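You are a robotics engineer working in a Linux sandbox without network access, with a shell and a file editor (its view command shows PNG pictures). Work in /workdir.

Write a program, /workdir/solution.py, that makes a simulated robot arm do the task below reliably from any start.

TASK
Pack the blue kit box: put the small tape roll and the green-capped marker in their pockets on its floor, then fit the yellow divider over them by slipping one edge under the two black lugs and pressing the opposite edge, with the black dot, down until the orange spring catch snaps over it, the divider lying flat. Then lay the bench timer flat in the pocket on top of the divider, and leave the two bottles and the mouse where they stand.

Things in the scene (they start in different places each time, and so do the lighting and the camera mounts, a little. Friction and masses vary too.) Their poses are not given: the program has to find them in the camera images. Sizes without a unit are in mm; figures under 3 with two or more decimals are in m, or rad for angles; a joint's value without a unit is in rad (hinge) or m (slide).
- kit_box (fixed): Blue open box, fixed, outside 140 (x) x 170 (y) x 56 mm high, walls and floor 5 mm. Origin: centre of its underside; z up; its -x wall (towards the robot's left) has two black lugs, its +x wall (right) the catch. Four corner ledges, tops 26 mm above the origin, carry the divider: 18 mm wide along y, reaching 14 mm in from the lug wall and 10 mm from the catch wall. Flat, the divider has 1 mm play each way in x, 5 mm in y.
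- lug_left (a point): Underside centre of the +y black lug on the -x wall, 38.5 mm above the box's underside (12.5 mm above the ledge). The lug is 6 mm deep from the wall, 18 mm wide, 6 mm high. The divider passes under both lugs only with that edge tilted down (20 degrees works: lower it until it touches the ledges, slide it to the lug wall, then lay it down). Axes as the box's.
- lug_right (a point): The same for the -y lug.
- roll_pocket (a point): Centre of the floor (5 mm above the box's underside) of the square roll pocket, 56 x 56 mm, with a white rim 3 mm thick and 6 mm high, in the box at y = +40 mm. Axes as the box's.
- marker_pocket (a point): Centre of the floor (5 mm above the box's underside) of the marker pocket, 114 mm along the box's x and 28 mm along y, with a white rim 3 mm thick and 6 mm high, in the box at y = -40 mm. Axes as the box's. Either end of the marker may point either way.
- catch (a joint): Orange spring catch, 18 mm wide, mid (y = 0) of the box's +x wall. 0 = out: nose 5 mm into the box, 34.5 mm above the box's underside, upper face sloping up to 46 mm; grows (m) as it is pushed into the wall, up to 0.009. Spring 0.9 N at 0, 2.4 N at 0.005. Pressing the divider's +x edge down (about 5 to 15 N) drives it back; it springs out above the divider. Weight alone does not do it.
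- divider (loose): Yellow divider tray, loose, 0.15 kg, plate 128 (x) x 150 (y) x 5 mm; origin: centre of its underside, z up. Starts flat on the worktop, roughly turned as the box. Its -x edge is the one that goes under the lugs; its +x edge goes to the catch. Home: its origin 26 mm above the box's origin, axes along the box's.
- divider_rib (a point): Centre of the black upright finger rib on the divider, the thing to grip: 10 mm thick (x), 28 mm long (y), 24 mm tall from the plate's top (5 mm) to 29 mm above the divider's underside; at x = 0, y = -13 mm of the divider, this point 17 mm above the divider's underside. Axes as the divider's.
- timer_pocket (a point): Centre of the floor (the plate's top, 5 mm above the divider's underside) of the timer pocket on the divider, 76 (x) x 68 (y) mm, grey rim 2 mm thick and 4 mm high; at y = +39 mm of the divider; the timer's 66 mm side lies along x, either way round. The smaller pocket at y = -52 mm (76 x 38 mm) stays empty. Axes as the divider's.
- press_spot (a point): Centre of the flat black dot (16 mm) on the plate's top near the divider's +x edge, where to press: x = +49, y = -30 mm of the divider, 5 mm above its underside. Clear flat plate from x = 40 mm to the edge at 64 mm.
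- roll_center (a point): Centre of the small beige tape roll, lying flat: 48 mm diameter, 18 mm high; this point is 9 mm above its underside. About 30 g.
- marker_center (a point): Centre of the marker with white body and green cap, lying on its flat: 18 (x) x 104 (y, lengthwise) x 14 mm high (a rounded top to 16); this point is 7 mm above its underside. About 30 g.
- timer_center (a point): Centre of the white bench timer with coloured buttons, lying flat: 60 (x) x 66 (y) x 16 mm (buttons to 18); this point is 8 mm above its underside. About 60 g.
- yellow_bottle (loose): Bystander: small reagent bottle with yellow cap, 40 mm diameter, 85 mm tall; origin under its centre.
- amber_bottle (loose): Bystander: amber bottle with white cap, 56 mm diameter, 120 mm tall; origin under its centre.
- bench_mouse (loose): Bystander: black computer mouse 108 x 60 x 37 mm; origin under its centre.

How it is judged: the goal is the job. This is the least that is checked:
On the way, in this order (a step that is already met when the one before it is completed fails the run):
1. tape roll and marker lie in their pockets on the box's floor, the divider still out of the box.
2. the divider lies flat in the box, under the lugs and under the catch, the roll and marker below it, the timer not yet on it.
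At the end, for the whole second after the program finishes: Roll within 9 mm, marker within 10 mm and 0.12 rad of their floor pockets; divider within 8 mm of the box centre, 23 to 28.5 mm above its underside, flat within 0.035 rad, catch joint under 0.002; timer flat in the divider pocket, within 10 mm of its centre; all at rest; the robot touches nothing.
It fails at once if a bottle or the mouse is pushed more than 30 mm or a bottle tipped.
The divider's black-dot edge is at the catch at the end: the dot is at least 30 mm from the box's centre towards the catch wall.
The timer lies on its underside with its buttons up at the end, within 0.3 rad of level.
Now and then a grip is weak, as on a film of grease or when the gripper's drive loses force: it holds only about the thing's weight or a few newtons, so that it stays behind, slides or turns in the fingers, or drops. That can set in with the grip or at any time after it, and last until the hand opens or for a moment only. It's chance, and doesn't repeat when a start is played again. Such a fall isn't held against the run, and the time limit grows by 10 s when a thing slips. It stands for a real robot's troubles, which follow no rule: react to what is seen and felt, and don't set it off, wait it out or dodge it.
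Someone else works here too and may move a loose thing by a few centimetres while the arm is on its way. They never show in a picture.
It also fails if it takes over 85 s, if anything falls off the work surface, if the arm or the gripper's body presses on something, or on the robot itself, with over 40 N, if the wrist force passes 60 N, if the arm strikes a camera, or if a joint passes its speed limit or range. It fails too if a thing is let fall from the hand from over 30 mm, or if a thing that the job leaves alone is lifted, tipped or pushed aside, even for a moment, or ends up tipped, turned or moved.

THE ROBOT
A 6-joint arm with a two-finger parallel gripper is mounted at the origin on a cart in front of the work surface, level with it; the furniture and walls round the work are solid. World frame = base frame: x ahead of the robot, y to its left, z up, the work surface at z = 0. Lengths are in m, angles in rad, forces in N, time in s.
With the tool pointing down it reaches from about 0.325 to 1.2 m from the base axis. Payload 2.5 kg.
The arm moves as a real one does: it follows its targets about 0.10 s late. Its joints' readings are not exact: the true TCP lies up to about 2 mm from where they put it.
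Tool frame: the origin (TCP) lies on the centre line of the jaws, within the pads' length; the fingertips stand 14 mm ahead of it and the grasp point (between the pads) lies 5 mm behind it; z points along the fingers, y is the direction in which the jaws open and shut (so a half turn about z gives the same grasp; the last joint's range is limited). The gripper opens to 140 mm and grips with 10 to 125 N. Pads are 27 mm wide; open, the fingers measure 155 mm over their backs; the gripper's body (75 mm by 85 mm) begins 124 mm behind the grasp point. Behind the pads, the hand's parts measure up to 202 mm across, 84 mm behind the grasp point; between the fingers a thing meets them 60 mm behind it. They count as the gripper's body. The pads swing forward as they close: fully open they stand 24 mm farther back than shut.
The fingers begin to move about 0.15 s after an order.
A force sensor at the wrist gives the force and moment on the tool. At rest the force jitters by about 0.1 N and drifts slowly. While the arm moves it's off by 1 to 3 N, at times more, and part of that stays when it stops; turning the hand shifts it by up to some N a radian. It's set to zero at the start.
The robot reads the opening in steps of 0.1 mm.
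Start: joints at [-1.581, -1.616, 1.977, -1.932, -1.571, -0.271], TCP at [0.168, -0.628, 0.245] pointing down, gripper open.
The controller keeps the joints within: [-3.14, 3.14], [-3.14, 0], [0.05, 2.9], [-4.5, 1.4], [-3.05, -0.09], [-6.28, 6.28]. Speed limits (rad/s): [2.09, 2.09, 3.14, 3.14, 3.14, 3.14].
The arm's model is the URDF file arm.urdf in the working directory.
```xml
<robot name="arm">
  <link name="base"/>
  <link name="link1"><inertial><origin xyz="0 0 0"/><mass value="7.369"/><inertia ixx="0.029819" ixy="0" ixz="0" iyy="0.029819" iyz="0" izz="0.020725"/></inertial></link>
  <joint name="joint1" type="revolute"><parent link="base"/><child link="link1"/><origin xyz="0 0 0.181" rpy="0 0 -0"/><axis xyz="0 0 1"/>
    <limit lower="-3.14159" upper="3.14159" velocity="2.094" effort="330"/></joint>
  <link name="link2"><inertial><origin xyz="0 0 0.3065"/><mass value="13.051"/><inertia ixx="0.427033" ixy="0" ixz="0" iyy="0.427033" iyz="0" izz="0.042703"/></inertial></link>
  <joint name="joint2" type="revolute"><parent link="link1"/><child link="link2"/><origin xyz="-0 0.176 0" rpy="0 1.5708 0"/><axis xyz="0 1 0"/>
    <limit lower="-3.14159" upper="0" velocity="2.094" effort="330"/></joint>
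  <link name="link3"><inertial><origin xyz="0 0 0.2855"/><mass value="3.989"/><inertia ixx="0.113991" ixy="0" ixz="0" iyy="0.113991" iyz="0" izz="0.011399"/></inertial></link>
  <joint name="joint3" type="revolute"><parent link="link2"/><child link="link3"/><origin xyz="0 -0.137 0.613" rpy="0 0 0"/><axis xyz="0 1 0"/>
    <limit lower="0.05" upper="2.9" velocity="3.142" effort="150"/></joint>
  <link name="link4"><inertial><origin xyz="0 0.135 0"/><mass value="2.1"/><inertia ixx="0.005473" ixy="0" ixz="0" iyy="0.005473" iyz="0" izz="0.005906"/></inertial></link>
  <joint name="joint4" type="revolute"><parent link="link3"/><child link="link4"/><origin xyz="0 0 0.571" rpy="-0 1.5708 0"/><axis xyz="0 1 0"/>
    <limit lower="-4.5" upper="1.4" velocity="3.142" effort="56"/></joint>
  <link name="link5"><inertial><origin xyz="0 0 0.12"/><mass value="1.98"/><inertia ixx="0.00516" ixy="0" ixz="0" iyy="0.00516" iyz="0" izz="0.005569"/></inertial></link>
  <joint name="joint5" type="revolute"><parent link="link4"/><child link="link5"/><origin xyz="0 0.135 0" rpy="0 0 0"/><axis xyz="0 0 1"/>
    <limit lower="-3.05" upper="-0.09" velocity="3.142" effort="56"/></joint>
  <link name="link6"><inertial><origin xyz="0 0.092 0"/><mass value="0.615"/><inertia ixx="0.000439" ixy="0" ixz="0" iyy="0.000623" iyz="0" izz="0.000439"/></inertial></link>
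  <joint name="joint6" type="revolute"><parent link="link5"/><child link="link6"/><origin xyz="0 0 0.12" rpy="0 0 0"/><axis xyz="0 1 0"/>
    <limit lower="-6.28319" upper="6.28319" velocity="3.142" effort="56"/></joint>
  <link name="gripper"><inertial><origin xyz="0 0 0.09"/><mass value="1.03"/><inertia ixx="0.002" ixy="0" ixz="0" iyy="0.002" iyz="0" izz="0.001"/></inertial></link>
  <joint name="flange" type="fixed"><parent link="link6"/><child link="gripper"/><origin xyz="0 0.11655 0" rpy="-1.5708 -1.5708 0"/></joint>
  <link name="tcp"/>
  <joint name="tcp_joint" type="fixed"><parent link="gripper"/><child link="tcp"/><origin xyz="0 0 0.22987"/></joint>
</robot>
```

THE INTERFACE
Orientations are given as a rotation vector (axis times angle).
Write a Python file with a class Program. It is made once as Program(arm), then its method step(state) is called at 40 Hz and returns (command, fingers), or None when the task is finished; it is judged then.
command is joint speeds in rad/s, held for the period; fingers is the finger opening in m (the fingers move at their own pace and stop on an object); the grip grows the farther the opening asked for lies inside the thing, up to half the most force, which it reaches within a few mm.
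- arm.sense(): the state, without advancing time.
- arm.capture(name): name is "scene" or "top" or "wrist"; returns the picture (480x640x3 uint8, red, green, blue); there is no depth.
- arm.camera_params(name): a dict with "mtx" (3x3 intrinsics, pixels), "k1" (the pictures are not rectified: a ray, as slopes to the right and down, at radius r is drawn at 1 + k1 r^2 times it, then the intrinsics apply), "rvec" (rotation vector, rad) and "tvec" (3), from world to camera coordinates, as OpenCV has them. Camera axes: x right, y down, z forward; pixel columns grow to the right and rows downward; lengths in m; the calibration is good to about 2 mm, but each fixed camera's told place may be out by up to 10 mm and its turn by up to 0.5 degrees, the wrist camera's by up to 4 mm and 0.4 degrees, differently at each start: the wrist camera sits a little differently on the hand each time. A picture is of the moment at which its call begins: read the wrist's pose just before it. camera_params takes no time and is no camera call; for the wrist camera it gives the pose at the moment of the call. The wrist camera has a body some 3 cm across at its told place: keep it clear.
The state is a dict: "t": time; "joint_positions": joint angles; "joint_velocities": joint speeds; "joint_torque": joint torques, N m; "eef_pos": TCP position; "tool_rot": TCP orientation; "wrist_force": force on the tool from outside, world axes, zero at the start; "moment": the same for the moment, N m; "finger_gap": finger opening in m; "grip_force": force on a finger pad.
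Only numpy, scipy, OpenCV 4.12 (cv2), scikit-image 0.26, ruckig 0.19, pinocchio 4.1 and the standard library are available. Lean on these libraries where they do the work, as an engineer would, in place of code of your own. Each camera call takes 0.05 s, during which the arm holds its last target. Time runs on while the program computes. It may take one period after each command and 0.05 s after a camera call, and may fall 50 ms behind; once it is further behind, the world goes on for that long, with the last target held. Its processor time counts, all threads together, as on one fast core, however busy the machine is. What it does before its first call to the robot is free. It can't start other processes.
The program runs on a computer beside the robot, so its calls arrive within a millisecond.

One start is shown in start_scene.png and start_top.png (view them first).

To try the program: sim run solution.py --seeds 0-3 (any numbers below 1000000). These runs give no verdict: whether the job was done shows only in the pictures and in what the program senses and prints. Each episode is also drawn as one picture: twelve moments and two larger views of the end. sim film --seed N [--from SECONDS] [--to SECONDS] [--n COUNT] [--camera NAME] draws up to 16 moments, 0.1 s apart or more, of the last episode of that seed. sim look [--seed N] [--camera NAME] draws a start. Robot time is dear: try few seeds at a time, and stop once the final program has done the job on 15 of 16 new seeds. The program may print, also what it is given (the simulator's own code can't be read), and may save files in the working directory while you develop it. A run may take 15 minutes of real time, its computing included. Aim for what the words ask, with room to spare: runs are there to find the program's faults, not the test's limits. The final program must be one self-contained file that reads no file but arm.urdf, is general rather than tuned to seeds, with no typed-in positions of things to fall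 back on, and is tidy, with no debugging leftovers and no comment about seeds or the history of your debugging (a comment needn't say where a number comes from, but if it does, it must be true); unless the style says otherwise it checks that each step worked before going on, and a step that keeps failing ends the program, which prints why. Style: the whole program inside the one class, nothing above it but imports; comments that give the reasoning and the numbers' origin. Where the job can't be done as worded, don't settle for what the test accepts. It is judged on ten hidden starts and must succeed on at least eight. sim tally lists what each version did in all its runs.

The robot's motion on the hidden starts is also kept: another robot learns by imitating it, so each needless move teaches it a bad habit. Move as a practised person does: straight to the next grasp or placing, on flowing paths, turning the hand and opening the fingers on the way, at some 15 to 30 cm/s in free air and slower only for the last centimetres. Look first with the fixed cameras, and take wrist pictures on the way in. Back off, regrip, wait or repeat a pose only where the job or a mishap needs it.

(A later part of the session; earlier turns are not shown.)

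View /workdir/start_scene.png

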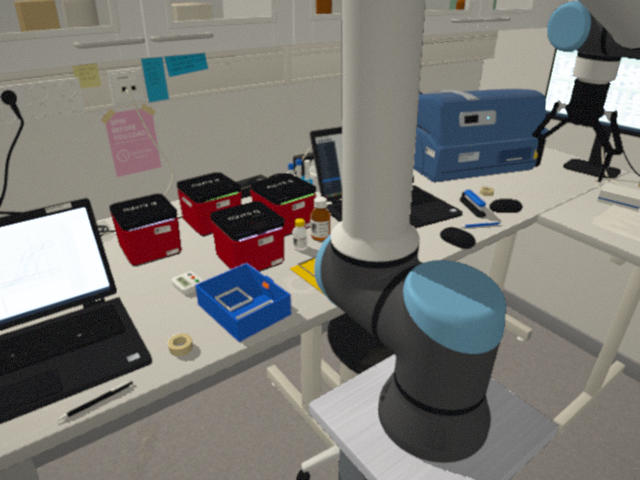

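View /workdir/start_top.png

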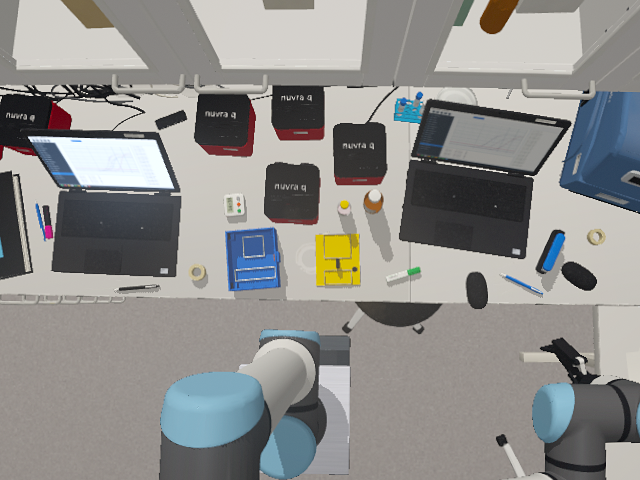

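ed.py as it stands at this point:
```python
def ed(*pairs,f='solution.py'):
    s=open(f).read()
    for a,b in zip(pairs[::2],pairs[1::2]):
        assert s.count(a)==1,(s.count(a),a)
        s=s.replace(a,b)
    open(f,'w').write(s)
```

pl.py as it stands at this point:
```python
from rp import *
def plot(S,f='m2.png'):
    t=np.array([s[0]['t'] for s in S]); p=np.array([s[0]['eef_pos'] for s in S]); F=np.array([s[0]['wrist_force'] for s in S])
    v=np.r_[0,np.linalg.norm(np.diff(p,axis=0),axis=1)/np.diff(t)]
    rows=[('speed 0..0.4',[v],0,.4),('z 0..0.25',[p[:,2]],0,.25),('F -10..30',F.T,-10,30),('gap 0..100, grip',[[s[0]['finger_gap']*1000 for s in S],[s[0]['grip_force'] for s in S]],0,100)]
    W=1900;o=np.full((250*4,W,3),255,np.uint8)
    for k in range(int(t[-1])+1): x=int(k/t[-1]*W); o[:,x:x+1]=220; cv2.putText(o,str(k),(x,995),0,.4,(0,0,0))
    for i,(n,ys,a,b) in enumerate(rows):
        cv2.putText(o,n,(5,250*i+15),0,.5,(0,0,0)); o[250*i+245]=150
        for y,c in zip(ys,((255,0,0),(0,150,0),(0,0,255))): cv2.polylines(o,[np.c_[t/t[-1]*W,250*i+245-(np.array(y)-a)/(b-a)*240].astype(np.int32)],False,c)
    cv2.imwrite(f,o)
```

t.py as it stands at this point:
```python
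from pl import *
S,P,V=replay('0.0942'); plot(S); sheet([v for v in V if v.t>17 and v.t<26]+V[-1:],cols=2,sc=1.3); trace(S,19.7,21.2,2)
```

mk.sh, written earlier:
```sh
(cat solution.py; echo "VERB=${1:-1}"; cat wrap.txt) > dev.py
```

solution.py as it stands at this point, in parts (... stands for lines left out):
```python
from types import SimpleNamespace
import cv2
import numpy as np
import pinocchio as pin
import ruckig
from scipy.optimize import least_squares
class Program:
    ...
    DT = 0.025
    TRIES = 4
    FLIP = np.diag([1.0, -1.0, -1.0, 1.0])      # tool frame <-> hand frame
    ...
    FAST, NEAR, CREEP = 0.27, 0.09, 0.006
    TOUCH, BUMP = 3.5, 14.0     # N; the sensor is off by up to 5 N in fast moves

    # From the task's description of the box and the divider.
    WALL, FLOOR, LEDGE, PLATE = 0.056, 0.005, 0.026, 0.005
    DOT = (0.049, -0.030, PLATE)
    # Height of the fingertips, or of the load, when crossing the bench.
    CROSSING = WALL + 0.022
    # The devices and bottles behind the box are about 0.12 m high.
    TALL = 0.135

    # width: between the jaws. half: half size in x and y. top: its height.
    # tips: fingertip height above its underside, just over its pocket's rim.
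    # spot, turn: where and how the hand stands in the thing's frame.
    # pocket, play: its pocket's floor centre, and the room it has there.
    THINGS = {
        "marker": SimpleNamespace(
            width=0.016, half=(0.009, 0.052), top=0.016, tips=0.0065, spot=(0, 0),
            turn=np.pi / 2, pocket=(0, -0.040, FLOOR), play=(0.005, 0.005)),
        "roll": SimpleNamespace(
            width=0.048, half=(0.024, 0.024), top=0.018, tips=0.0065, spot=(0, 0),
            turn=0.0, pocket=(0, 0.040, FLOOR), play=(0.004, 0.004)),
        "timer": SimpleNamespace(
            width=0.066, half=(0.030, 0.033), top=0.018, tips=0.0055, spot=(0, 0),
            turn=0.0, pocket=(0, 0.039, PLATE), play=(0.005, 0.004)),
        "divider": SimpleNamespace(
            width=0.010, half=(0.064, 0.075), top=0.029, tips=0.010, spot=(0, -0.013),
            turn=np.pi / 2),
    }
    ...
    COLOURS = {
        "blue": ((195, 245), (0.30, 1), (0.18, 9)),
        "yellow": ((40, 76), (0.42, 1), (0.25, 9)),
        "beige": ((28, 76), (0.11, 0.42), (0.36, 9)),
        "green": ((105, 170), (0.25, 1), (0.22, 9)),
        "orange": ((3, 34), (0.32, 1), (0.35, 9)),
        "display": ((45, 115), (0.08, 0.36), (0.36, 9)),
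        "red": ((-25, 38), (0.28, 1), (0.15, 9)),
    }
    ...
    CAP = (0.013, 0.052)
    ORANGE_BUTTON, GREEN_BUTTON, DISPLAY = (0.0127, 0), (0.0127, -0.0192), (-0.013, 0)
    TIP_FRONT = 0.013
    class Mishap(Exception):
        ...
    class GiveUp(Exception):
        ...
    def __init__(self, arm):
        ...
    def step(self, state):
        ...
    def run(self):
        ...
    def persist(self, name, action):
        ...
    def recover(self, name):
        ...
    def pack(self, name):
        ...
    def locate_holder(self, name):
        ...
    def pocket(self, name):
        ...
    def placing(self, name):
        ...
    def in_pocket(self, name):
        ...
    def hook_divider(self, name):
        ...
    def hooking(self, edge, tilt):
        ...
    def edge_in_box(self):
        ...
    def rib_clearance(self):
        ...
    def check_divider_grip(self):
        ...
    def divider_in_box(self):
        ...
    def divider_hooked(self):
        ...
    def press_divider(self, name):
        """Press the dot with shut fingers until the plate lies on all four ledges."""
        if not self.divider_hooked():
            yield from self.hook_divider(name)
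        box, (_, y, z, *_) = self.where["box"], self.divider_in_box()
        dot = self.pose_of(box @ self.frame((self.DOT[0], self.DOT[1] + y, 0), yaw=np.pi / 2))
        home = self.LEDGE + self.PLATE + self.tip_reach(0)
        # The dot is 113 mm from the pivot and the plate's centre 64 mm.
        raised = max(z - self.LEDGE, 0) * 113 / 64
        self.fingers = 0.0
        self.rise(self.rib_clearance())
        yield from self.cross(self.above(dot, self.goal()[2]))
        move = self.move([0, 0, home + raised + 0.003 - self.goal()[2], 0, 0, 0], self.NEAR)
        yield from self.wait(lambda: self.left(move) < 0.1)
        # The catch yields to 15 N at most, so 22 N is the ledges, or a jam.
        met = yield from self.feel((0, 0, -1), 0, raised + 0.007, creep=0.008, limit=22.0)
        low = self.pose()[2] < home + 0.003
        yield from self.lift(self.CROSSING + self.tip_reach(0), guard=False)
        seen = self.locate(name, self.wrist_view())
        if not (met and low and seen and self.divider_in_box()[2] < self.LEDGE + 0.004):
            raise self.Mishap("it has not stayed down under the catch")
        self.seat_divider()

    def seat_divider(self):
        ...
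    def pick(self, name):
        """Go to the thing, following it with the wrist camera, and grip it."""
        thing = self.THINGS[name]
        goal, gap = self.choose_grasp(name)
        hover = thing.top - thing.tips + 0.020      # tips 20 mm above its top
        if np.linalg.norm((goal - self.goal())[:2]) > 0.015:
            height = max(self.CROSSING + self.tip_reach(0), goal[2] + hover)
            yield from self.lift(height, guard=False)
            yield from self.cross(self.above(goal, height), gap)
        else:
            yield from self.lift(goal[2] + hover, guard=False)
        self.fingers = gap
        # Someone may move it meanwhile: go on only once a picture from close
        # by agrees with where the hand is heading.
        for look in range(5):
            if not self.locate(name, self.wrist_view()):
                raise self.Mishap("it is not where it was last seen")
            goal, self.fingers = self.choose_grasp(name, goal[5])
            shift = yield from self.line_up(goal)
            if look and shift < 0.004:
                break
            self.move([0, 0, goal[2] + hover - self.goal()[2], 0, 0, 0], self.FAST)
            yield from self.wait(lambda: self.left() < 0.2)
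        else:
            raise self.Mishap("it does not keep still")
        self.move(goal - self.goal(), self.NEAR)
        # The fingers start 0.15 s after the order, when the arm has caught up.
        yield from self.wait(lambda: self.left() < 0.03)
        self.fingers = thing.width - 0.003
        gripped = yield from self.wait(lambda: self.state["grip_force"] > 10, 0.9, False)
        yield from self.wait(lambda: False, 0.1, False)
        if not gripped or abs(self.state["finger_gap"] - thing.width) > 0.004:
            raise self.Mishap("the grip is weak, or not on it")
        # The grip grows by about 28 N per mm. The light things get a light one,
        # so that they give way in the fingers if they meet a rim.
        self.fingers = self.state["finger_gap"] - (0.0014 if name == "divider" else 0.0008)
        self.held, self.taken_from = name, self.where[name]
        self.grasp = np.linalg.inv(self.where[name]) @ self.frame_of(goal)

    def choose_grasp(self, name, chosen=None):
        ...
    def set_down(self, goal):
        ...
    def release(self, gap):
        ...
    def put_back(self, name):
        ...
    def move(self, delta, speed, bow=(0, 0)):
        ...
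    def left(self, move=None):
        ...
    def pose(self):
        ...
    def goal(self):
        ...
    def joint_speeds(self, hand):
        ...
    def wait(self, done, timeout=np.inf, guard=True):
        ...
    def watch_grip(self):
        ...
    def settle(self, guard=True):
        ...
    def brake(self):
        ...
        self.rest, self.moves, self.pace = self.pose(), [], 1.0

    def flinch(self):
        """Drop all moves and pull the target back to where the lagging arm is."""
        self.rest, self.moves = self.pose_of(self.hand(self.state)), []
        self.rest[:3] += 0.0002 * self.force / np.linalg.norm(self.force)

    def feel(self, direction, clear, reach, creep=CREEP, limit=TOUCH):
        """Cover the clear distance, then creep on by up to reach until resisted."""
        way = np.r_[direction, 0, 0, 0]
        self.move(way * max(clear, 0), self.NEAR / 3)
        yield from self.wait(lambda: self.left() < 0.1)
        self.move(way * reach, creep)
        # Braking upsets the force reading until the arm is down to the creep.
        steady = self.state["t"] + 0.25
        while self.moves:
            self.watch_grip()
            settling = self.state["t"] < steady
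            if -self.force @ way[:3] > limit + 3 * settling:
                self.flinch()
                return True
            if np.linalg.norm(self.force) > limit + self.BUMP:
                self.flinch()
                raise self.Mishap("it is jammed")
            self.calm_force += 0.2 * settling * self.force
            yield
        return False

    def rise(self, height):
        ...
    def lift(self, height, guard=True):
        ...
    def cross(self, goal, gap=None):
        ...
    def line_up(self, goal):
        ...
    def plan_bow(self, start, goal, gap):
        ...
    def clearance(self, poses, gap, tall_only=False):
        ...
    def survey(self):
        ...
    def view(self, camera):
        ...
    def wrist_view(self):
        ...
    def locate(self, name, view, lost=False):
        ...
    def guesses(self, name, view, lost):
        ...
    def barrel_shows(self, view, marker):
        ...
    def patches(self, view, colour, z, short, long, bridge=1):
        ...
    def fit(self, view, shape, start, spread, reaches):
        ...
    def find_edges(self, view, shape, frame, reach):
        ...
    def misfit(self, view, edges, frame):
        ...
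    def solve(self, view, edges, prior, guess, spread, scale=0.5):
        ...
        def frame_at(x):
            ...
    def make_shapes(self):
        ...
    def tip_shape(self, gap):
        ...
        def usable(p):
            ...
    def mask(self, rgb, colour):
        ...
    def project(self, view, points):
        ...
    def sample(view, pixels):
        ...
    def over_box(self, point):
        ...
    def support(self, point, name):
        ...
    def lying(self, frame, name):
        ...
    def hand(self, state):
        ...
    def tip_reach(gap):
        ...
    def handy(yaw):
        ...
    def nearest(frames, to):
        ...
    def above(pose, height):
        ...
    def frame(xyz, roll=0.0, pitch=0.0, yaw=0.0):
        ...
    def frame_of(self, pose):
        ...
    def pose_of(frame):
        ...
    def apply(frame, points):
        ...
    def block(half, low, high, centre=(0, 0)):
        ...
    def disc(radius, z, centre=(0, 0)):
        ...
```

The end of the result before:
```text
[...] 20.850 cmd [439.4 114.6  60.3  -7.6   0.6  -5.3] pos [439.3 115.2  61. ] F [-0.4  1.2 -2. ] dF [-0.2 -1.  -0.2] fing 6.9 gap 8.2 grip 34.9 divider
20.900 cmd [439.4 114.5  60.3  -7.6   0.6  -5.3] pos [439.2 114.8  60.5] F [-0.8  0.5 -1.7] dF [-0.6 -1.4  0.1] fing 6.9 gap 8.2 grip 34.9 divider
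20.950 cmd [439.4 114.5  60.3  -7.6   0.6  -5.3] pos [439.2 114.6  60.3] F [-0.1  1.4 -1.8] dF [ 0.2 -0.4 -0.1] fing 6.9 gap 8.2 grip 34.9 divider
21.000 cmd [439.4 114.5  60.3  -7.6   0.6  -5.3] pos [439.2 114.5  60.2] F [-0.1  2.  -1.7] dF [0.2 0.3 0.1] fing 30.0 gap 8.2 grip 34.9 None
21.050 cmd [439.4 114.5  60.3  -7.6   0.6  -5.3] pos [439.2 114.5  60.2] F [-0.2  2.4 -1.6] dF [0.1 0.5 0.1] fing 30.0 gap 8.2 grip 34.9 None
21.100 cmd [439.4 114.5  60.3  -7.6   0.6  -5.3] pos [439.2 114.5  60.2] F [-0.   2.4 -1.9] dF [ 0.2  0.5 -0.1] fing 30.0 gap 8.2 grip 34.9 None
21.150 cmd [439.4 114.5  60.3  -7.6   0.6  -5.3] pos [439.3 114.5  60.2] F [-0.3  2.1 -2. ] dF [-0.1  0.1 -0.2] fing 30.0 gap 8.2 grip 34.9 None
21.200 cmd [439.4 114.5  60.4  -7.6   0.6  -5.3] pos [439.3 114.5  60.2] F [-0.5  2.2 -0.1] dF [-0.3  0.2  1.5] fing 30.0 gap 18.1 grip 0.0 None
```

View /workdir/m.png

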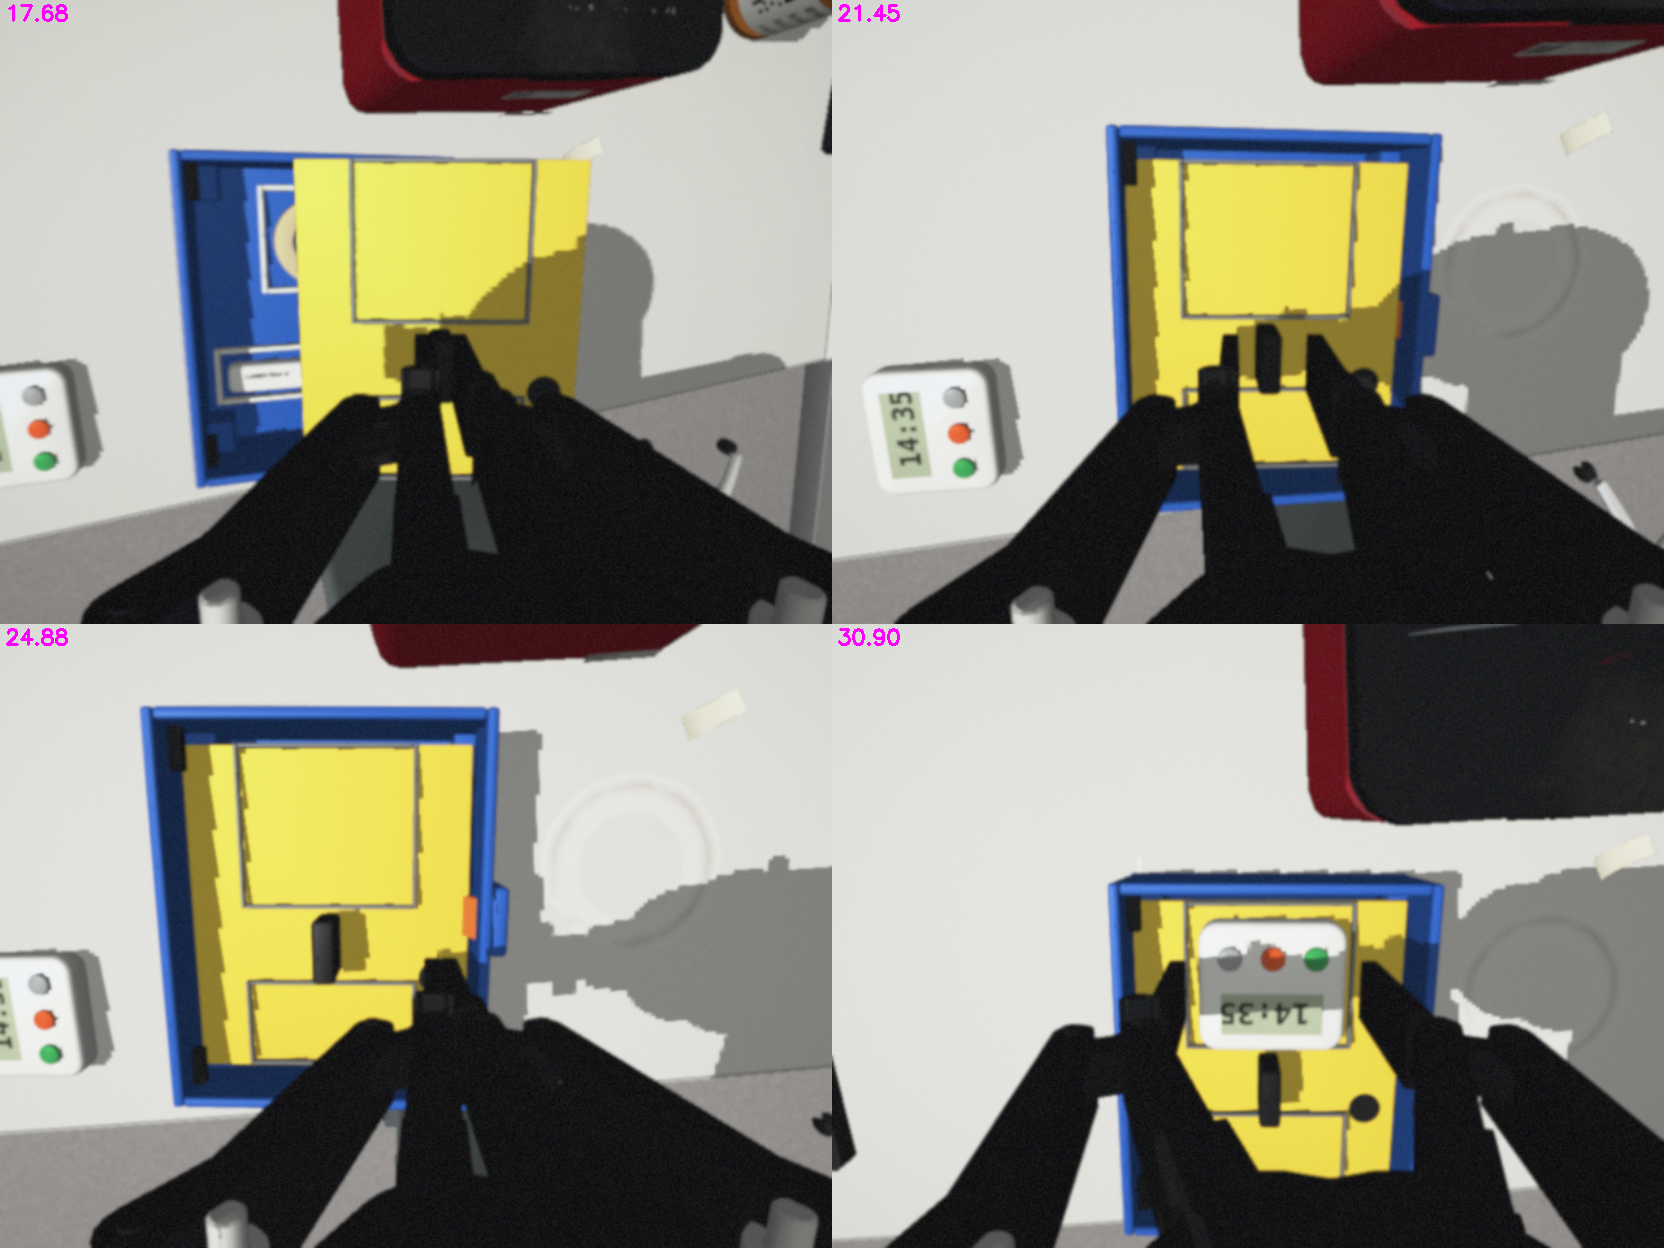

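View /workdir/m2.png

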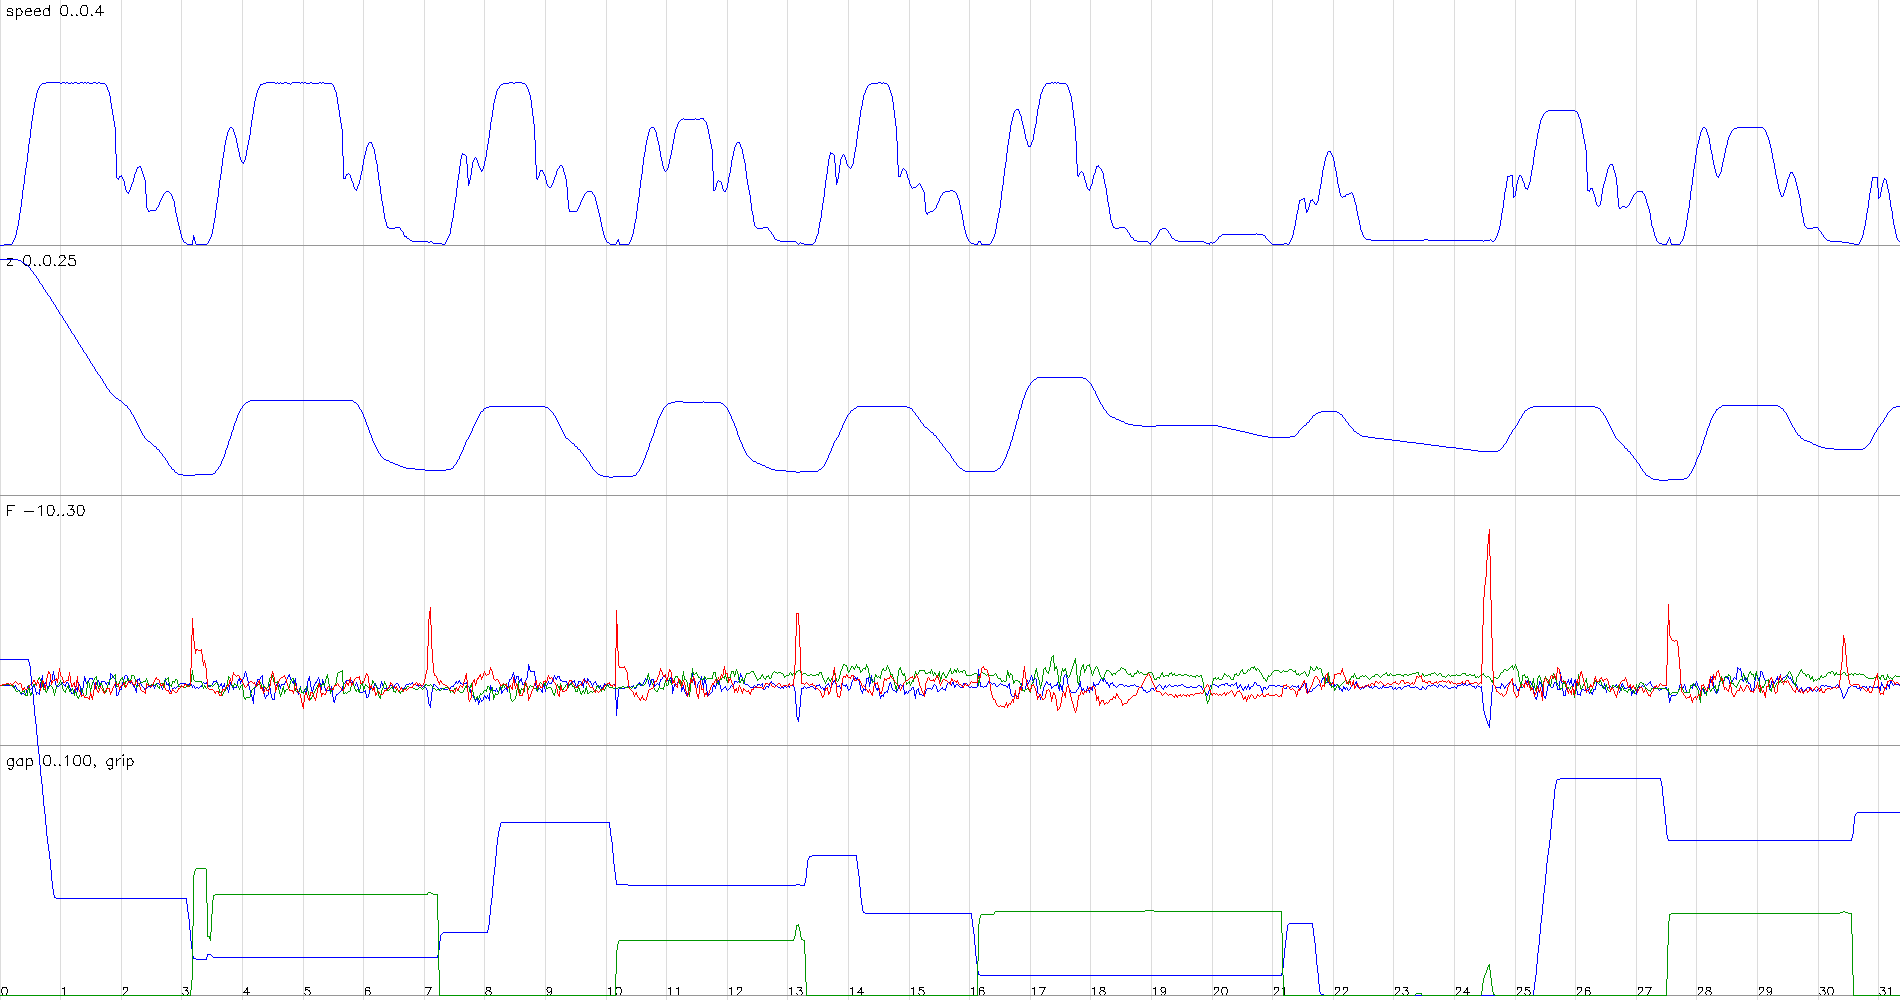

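```bash
cd /workdir; python3 - <<'E'
from ed import ed
ed('width=0.016, half','width=0.018, half',
'''        # The grip grows by about 28 N per mm. The light things get a light one,
        # so that they give way in the fingers if they meet a rim.
        self.fingers = self.state["finger_gap"] - (0.0014 if name == "divider" else 0.0008)
''','',
'''        self.fingers = thing.width - 0.003
''','''        self.fingers = thing.width - 0.003      # gives a grip of 20 to 35 N
''',
'are about 0.12 m high.\n    TALL = 0.135','are up to 0.13 m high.\n    TALL = 0.14',
'''        met = yield from self.feel((0, 0, -1), 0, raised + 0.007, creep=0.008, limit=22.0)
''','''        met = yield from self.feel((0, 0, -1), raised, 0.007, speed=0.016, limit=18.0)
''','so 22 N is','so 18 N is',
'reach, creep=CREEP, limit','reach, speed=NEAR / 3, limit',
'max(clear, 0), self.NEAR / 3)','max(clear, 0), speed)','way * reach, creep)','way * reach, self.CREEP)',
'self.LEDGE + 0.004)','self.LEDGE + 0.005)')
E
cat > t.py <<'E'
from pl import *
S,P,V=replay('0.0942'); trace(S,22.3,24.7,4)
o=[]
for v in [v for v in V if 21<v.t<25]:
    P.where=dict(v.where); f=P.where['divider']; P.locate('divider',v); print(mm(P,np.linalg.inv(P.where['box'])@P.where['divider']))
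    for fr in (f,P.where['divider']):
        e,_=P.find_edges(v,P.shapes['divider'],fr,4); m=P.misfit(v,e,fr)
        print([np.median(m[abs(e[:,0]-x)<1e-4]).round(2) for x in (-.064,-.038,.038,.064)],[np.median(m[abs(e[:,1]-x)<1e-4]).round(2) for x in (-.075,.005,.073,.075)])
    o.append(overlay(P,v,'divider',P.where['divider']))
cv2.imwrite('m.png',np.hstack(o))
E
python3 t.py 2>/dev/null; sh mk.sh 0; sim run dev.py --seeds 3-6
```

View /workdir/m.png

```text
22.300 cmd [417.6  63.9  62.4   0.    0.   -5.3] pos [417.8  63.8  70.4] F [-0.3  1.4 -0.3] dF [ 0.1  0.8 -1.3] fing 0.0 gap 0.0 grip 0.0 None
22.400 cmd [417.6  63.9  60.8   0.    0.   -5.3] pos [417.4  63.8  63.6] F [-0.3  1.1  0.2] dF [-0.2  0.1 -0.2] fing 0.0 gap 0.0 grip 0.0 None
22.500 cmd [417.6  63.9  60.    0.    0.   -5.3] pos [417.4  63.9  61.1] F [-0.6  1.4 -0.4] dF [-0.2  0.2 -0.4] fing 0.0 gap 0.0 grip 0.0 None
22.600 cmd [417.6  63.9  59.2   0.    0.   -5.3] pos [417.5  63.9  60.2] F [-0.3  1.  -0.2] dF [-0.1 -0.3 -0.1] fing 0.0 gap 0.0 grip 0.0 None
22.700 cmd [417.6  63.9  58.4   0.    0.   -5.3] pos [417.6  63.9  59.4] F [-0.3  1.7  0.5] dF [0.  0.4 0.6] fing 0.0 gap 0.0 grip 0.0 None
22.800 cmd [417.6  63.9  57.6   0.    0.   -5.3] pos [417.6  63.9  58.6] F [-0.6  1.4  0.3] dF [-0.3  0.1  0.4] fing 0.0 gap 0.0 grip 0.0 None
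22.900 cmd [417.6  63.9  56.8   0.    0.   -5.3] pos [417.6  63.9  57.8] F [-0.4  1.6  0.3] dF [-0.2  0.3  0.4] fing 0.0 gap 0.0 grip 0.0 None
23.000 cmd [417.6  63.9  56.    0.    0.   -5.3] pos [417.6  63.8  57. ] F [-0.7  1.5  0.5] dF [-0.5  0.2  0.6] fing 0.0 gap 0.0 grip 0.0 None
23.100 cmd [417.6  63.9  55.2   0.    0.   -5.3] pos [417.6  63.8  56.2] F [-0.4  1.7  0.4] dF [-0.1  0.4  0.5] fing 0.0 gap 0.0 grip 0.0 None
23.200 cmd [417.6  63.9  54.4   0.    0.   -5.3] pos [417.6  63.8  55.4] F [-0.2  1.8  0.4] dF [0.1 0.5 0.5] fing 0.0 gap 0.0 grip 0.0 None
23.300 cmd [417.6  63.9  53.6   0.    0.   -5.3] pos [417.6  63.9  54.6] F [-0.4  1.9  0.4] dF [-0.2  0.6  0.5] fing 0.0 gap 0.0 grip 0.0 None
23.400 cmd [417.6  63.9  52.8   0.    0.   -5.3] pos [417.6  63.8  53.8] F [-0.5  2.   1.2] dF [-0.2  0.7  1.3] fing 0.0 gap 0.0 grip 0.5 None
23.500 cmd [417.6  63.9  52.    0.    0.   -5.3] pos [417.6  63.8  53. ] F [-0.6  1.5  0.8] dF [-0.4  0.2  0.8] fing 0.0 gap 0.0 grip 0.0 None
23.600 cmd [417.6  63.9  51.2   0.    0.   -5.3] pos [417.6  63.9  52.2] F [-0.3  1.7  0.5] dF [-0.   0.4  0.6] fing 0.0 gap 0.0 grip 0.0 None
23.700 cmd [417.6  63.9  50.4   0.    0.   -5.3] pos [417.6  63.9  51.4] F [-0.2  1.7  0.5] dF [0.1 0.4 0.6] fing 0.0 gap 0.0 grip 0.0 None
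23.800 cmd [417.6  63.9  49.6   0.    0.   -5.3] pos [417.6  63.9  50.6] F [-0.2  1.5  0.8] dF [0.1 0.2 0.9] fing 0.0 gap 0.0 grip 0.0 None
23.900 cmd [417.6  63.9  48.8   0.    0.   -5.3] pos [417.6  63.9  49.8] F [-0.5  1.7  0.8] dF [-0.2  0.4  0.9] fing 0.0 gap 0.0 grip 0.0 None
24.000 cmd [417.6  63.9  48.    0.    0.   -5.3] pos [417.6  63.8  49. ] F [-0.3  1.6  0.2] dF [-0.   0.3  0.3] fing 0.0 gap 0.0 grip 0.0 None
24.100 cmd [417.6  63.9  47.2   0.    0.   -5.3] pos [417.6  63.8  48.2] F [-0.   1.7  0.3] dF [0.2 0.4 0.4] fing 0.0 gap 0.0 grip 0.0 None
24.200 cmd [417.6  63.9  46.4   0.    0.   -5.3] pos [417.6  63.9  47.4] F [-0.1  1.5  0.8] dF [0.1 0.2 0.9] fing 0.0 gap 0.0 grip 0.0 None
24.300 cmd [417.6  63.9  45.6   0.    0.   -5.3] pos [417.6  63.8  46.6] F [-0.2  1.6  0.2] dF [0.  0.3 0.3] fing 0.0 gap 0.0 grip 0.0 None
24.400 cmd [417.6  63.9  44.8   0.    0.   -5.3] pos [417.6  63.8  45.8] F [-0.3  1.3  0.2] dF [0.  0.  0.2] fing 0.0 gap 0.0 grip 0.0 None
24.500 cmd [417.6  63.9  44.    0.    0.   -5.3] pos [417.8  63.8  45.2] F [-4.7  1.6 15.8] dF [-4.5  0.3 15.9] fing 0.0 gap 0.0 grip 7.7 None
24.600 cmd [418.1  63.6  45.7  -0.   -0.1  -5.3] pos [418.5  63.5  45.2] F [-4.5  1.1 17.3] dF [-3.1 -0.2 12.7] fing 0.0 gap 0.0 grip 8.5 None
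24.700 cmd [418.1  63.6  50.6  -0.   -0.1  -5.3] pos [418.1  63.6  45.8] F [-0.5  1.1 -1.1] dF [ 0.9 -0.1 -5.7] fing 0.0 gap 0.0 grip 0.0 None
[-1.4 -0.3 33.4  0.2 -1.7 -0.3]
[np.float64(-1.68), np.float64(-1.23), np.float64(3.97), np.float64(nan)] [np.float64(nan), np.float64(0.8), np.float64(0.52), np.float64(1.17)]
[np.float64(nan), np.float64(-0.11), np.float64(-0.2), np.float64(0.23)] [np.float64(nan), np.float64(-0.08), np.float64(-0.12), np.float64(0.31)]
[-1.   0.2 27.2  1.1 -0.5 -0.2]
[np.float64(nan), np.float64(3.15), np.float64(-0.45), np.float64(1.83)] [np.float64(nan), np.float64(2.07), np.float64(0.26), np.float64(1.31)]
[np.float64(0.81), np.float64(-0.17), np.float64(-0.1), np.float64(0.95)] [np.float64(-0.05), np.float64(-0.23), np.float64(-0.43), np.float64(0.53)]
seed 3: ran (35.3 s)
  peaks (forces smoothed over 0.04 s; joint_speed as a share of its limit): {'wrist_N': 20.82, 'joint_speed': 0.52}; upsets: ['roll was moved 25 mm at 7.6 s']
  printed:
    log 0.1082
       [6.28] feel True F [-0.8  0.8  5.9] obj [-0.0, -40.0, 5.2, -0.0, -0.0, -90.0] 
       [8.50] locate roll False [397.4, 269.7, 0.0, 0.0, -0.0, 0.0] inbox 
    8.5 s, roll: it is not where it was last seen
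       [14.85] feel True F [-2.4  0.5  6.7] obj [-0.0, 40.0, 5.2, 0.0, 0.0, 58.9] 
       [19.45] inhand [-0.1, 0.3, 0.6, 0.1, 0.0, 0.0]
       [20.73] feel True F [-1.1 -0.3  3.5] obj [5.6, -0.1, 48.5, -0.0, -20.0, 0.0] [-54.5  26.8]
       [21.40] feel True F [ 0.4 -4.   0.7] obj [-2.4, -0.2, 49.4, -0.0, -20.0, 0.0] [-62.3  27.6]
       [25.40] feel True F [-4.8  4.8 20.2] obj 45.1 
       [25.73] bow [-0.07674864  0.04700688]
       [29.75] bow [-0.08147858  0.03822617]
       [33.02] feel True F [-0.4  1.4  5.3] obj [-0.5, 39.2, 30.1, -0.0, -0.0, 90.8] 
seed 4: ran (31.35 s)
  peaks (forces smoothed over 0.04 s; joint_speed as a share of its limit): {'wrist_N': 18.93, 'joint_speed': 0.69}
  printed:
    log 0.1006
       [7.00] feel True F [-3.5  0.3 11.9] obj [-0.0, -39.9, 5.2, -0.0, 0.0, -90.0] 
       [10.47] bow [-0.00722568  0.01648604]
       [12.78] feel True F [-0.8 -0.   4.1] obj [0.0, 40.0, 5.2, 0.0, 0.0, 151.1] 
       [17.48] inhand [-0.1, 0.4, 0.2, 0.6, 0.1, 0.1]
       [18.73] feel True F [-0.9 -0.5  3.6] obj [5.7, 0.0, 48.8, 0.0, -20.0, -0.0] [-54.5  27.1]
       [19.57] feel True F [ 0.  -3.5  1.5] obj [-3.4, -0.0, 49.7, 0.0, -20.0, -0.0] [-63.3  27.8]
       [23.45] feel True F [-6.8  0.2 18.6] obj 45.2 
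       [29.10] feel True F [-1.1  0.7  4.7] obj [-0.5, 38.9, 31.5, -0.0, -0.0, 90.2] 
seed 5: ran (33.4 s)
  peaks (forces smoothed over 0.04 s; joint_speed as a share of its limit): {'wrist_N': 18.9, 'joint_speed': 0.48}
  printed:
    log 0.1028
       [6.08] feel True F [-1.   0.8  6.2] obj [-0.0, -40.0, 5.2, -0.0, -0.0, -90.0] 
       [13.38] feel True F [-1.   0.6  6.3] obj [0.0, 40.0, 5.2, -0.0, -0.0, 93.9] 
       [18.12] inhand [0.0, 0.1, 0.7, 1.1, 0.1, 0.1]
       [19.30] feel True F [-0.7 -0.1  3.5] obj [5.7, 0.1, 49.3, 0.0, -20.0, -0.0] [-54.4  27.6]
       [20.12] feel True F [-0.4 -4.   0.4] obj [-3.2, 0.1, 50.3, 0.0, -20.0, -0.0] [-63.1  28.4]
       [24.10] feel True F [-3.5  3.4 18.5] obj 45.1 
       [24.43] bow [-0.04648224  0.02748457]
       [28.20] bow [-0.06575549  0.02932943]
       [31.12] feel True F [-1.1  0.8  4.2] obj [-0.8, 39.1, 31.4, -0.0, -0.0, 90.1] 
seed 6: ran (30.97 s)
  peaks (forces smoothed over 0.04 s; joint_speed as a share of its limit): {'wrist_N': 28.99, 'joint_speed': 0.67}
  printed:
    log 0.1346
       [7.10] feel True F [-1.5  0.3  4.3] obj [-0.0, -40.0, 5.2, -0.0, -0.0, -90.0] 
       [12.72] feel True F [-1.2 -0.   3.7] obj [-0.0, 40.0, 5.2, 0.0, 0.0, 129.0] 
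       [17.32] inhand [-0.1, 0.4, 0.5, 0.4, 0.1, 0.1]
       [18.60] feel True F [-0.7 -0.2  3.8] obj [5.7, 0.1, 48.6, 0.0, -20.0, -0.0] [-54.5  26.9]
       [19.43] feel True F [ 0.7 -3.6  1.2] obj [-3.3, 0.0, 49.5, 0.0, -20.0, -0.0] [-63.2  27.7]
       [23.40] feel True F [-6.  -0.3 19.2] obj 45.1 
       [28.73] feel True F [-5.5  1.5 20.1] obj [-0.6, 39.2, 36.2, -0.0, -0.0, 90.2] 
seed 3 drawn, picture: /workdir/pics/film_23_3.png
seed 4 drawn, picture: /workdir/pics/film_23_4.png
seed 5 drawn, picture: /workdir/pics/film_23_5.png
seed 6 drawn, picture: /workdir/pics/film_23_6.png
4 run
```

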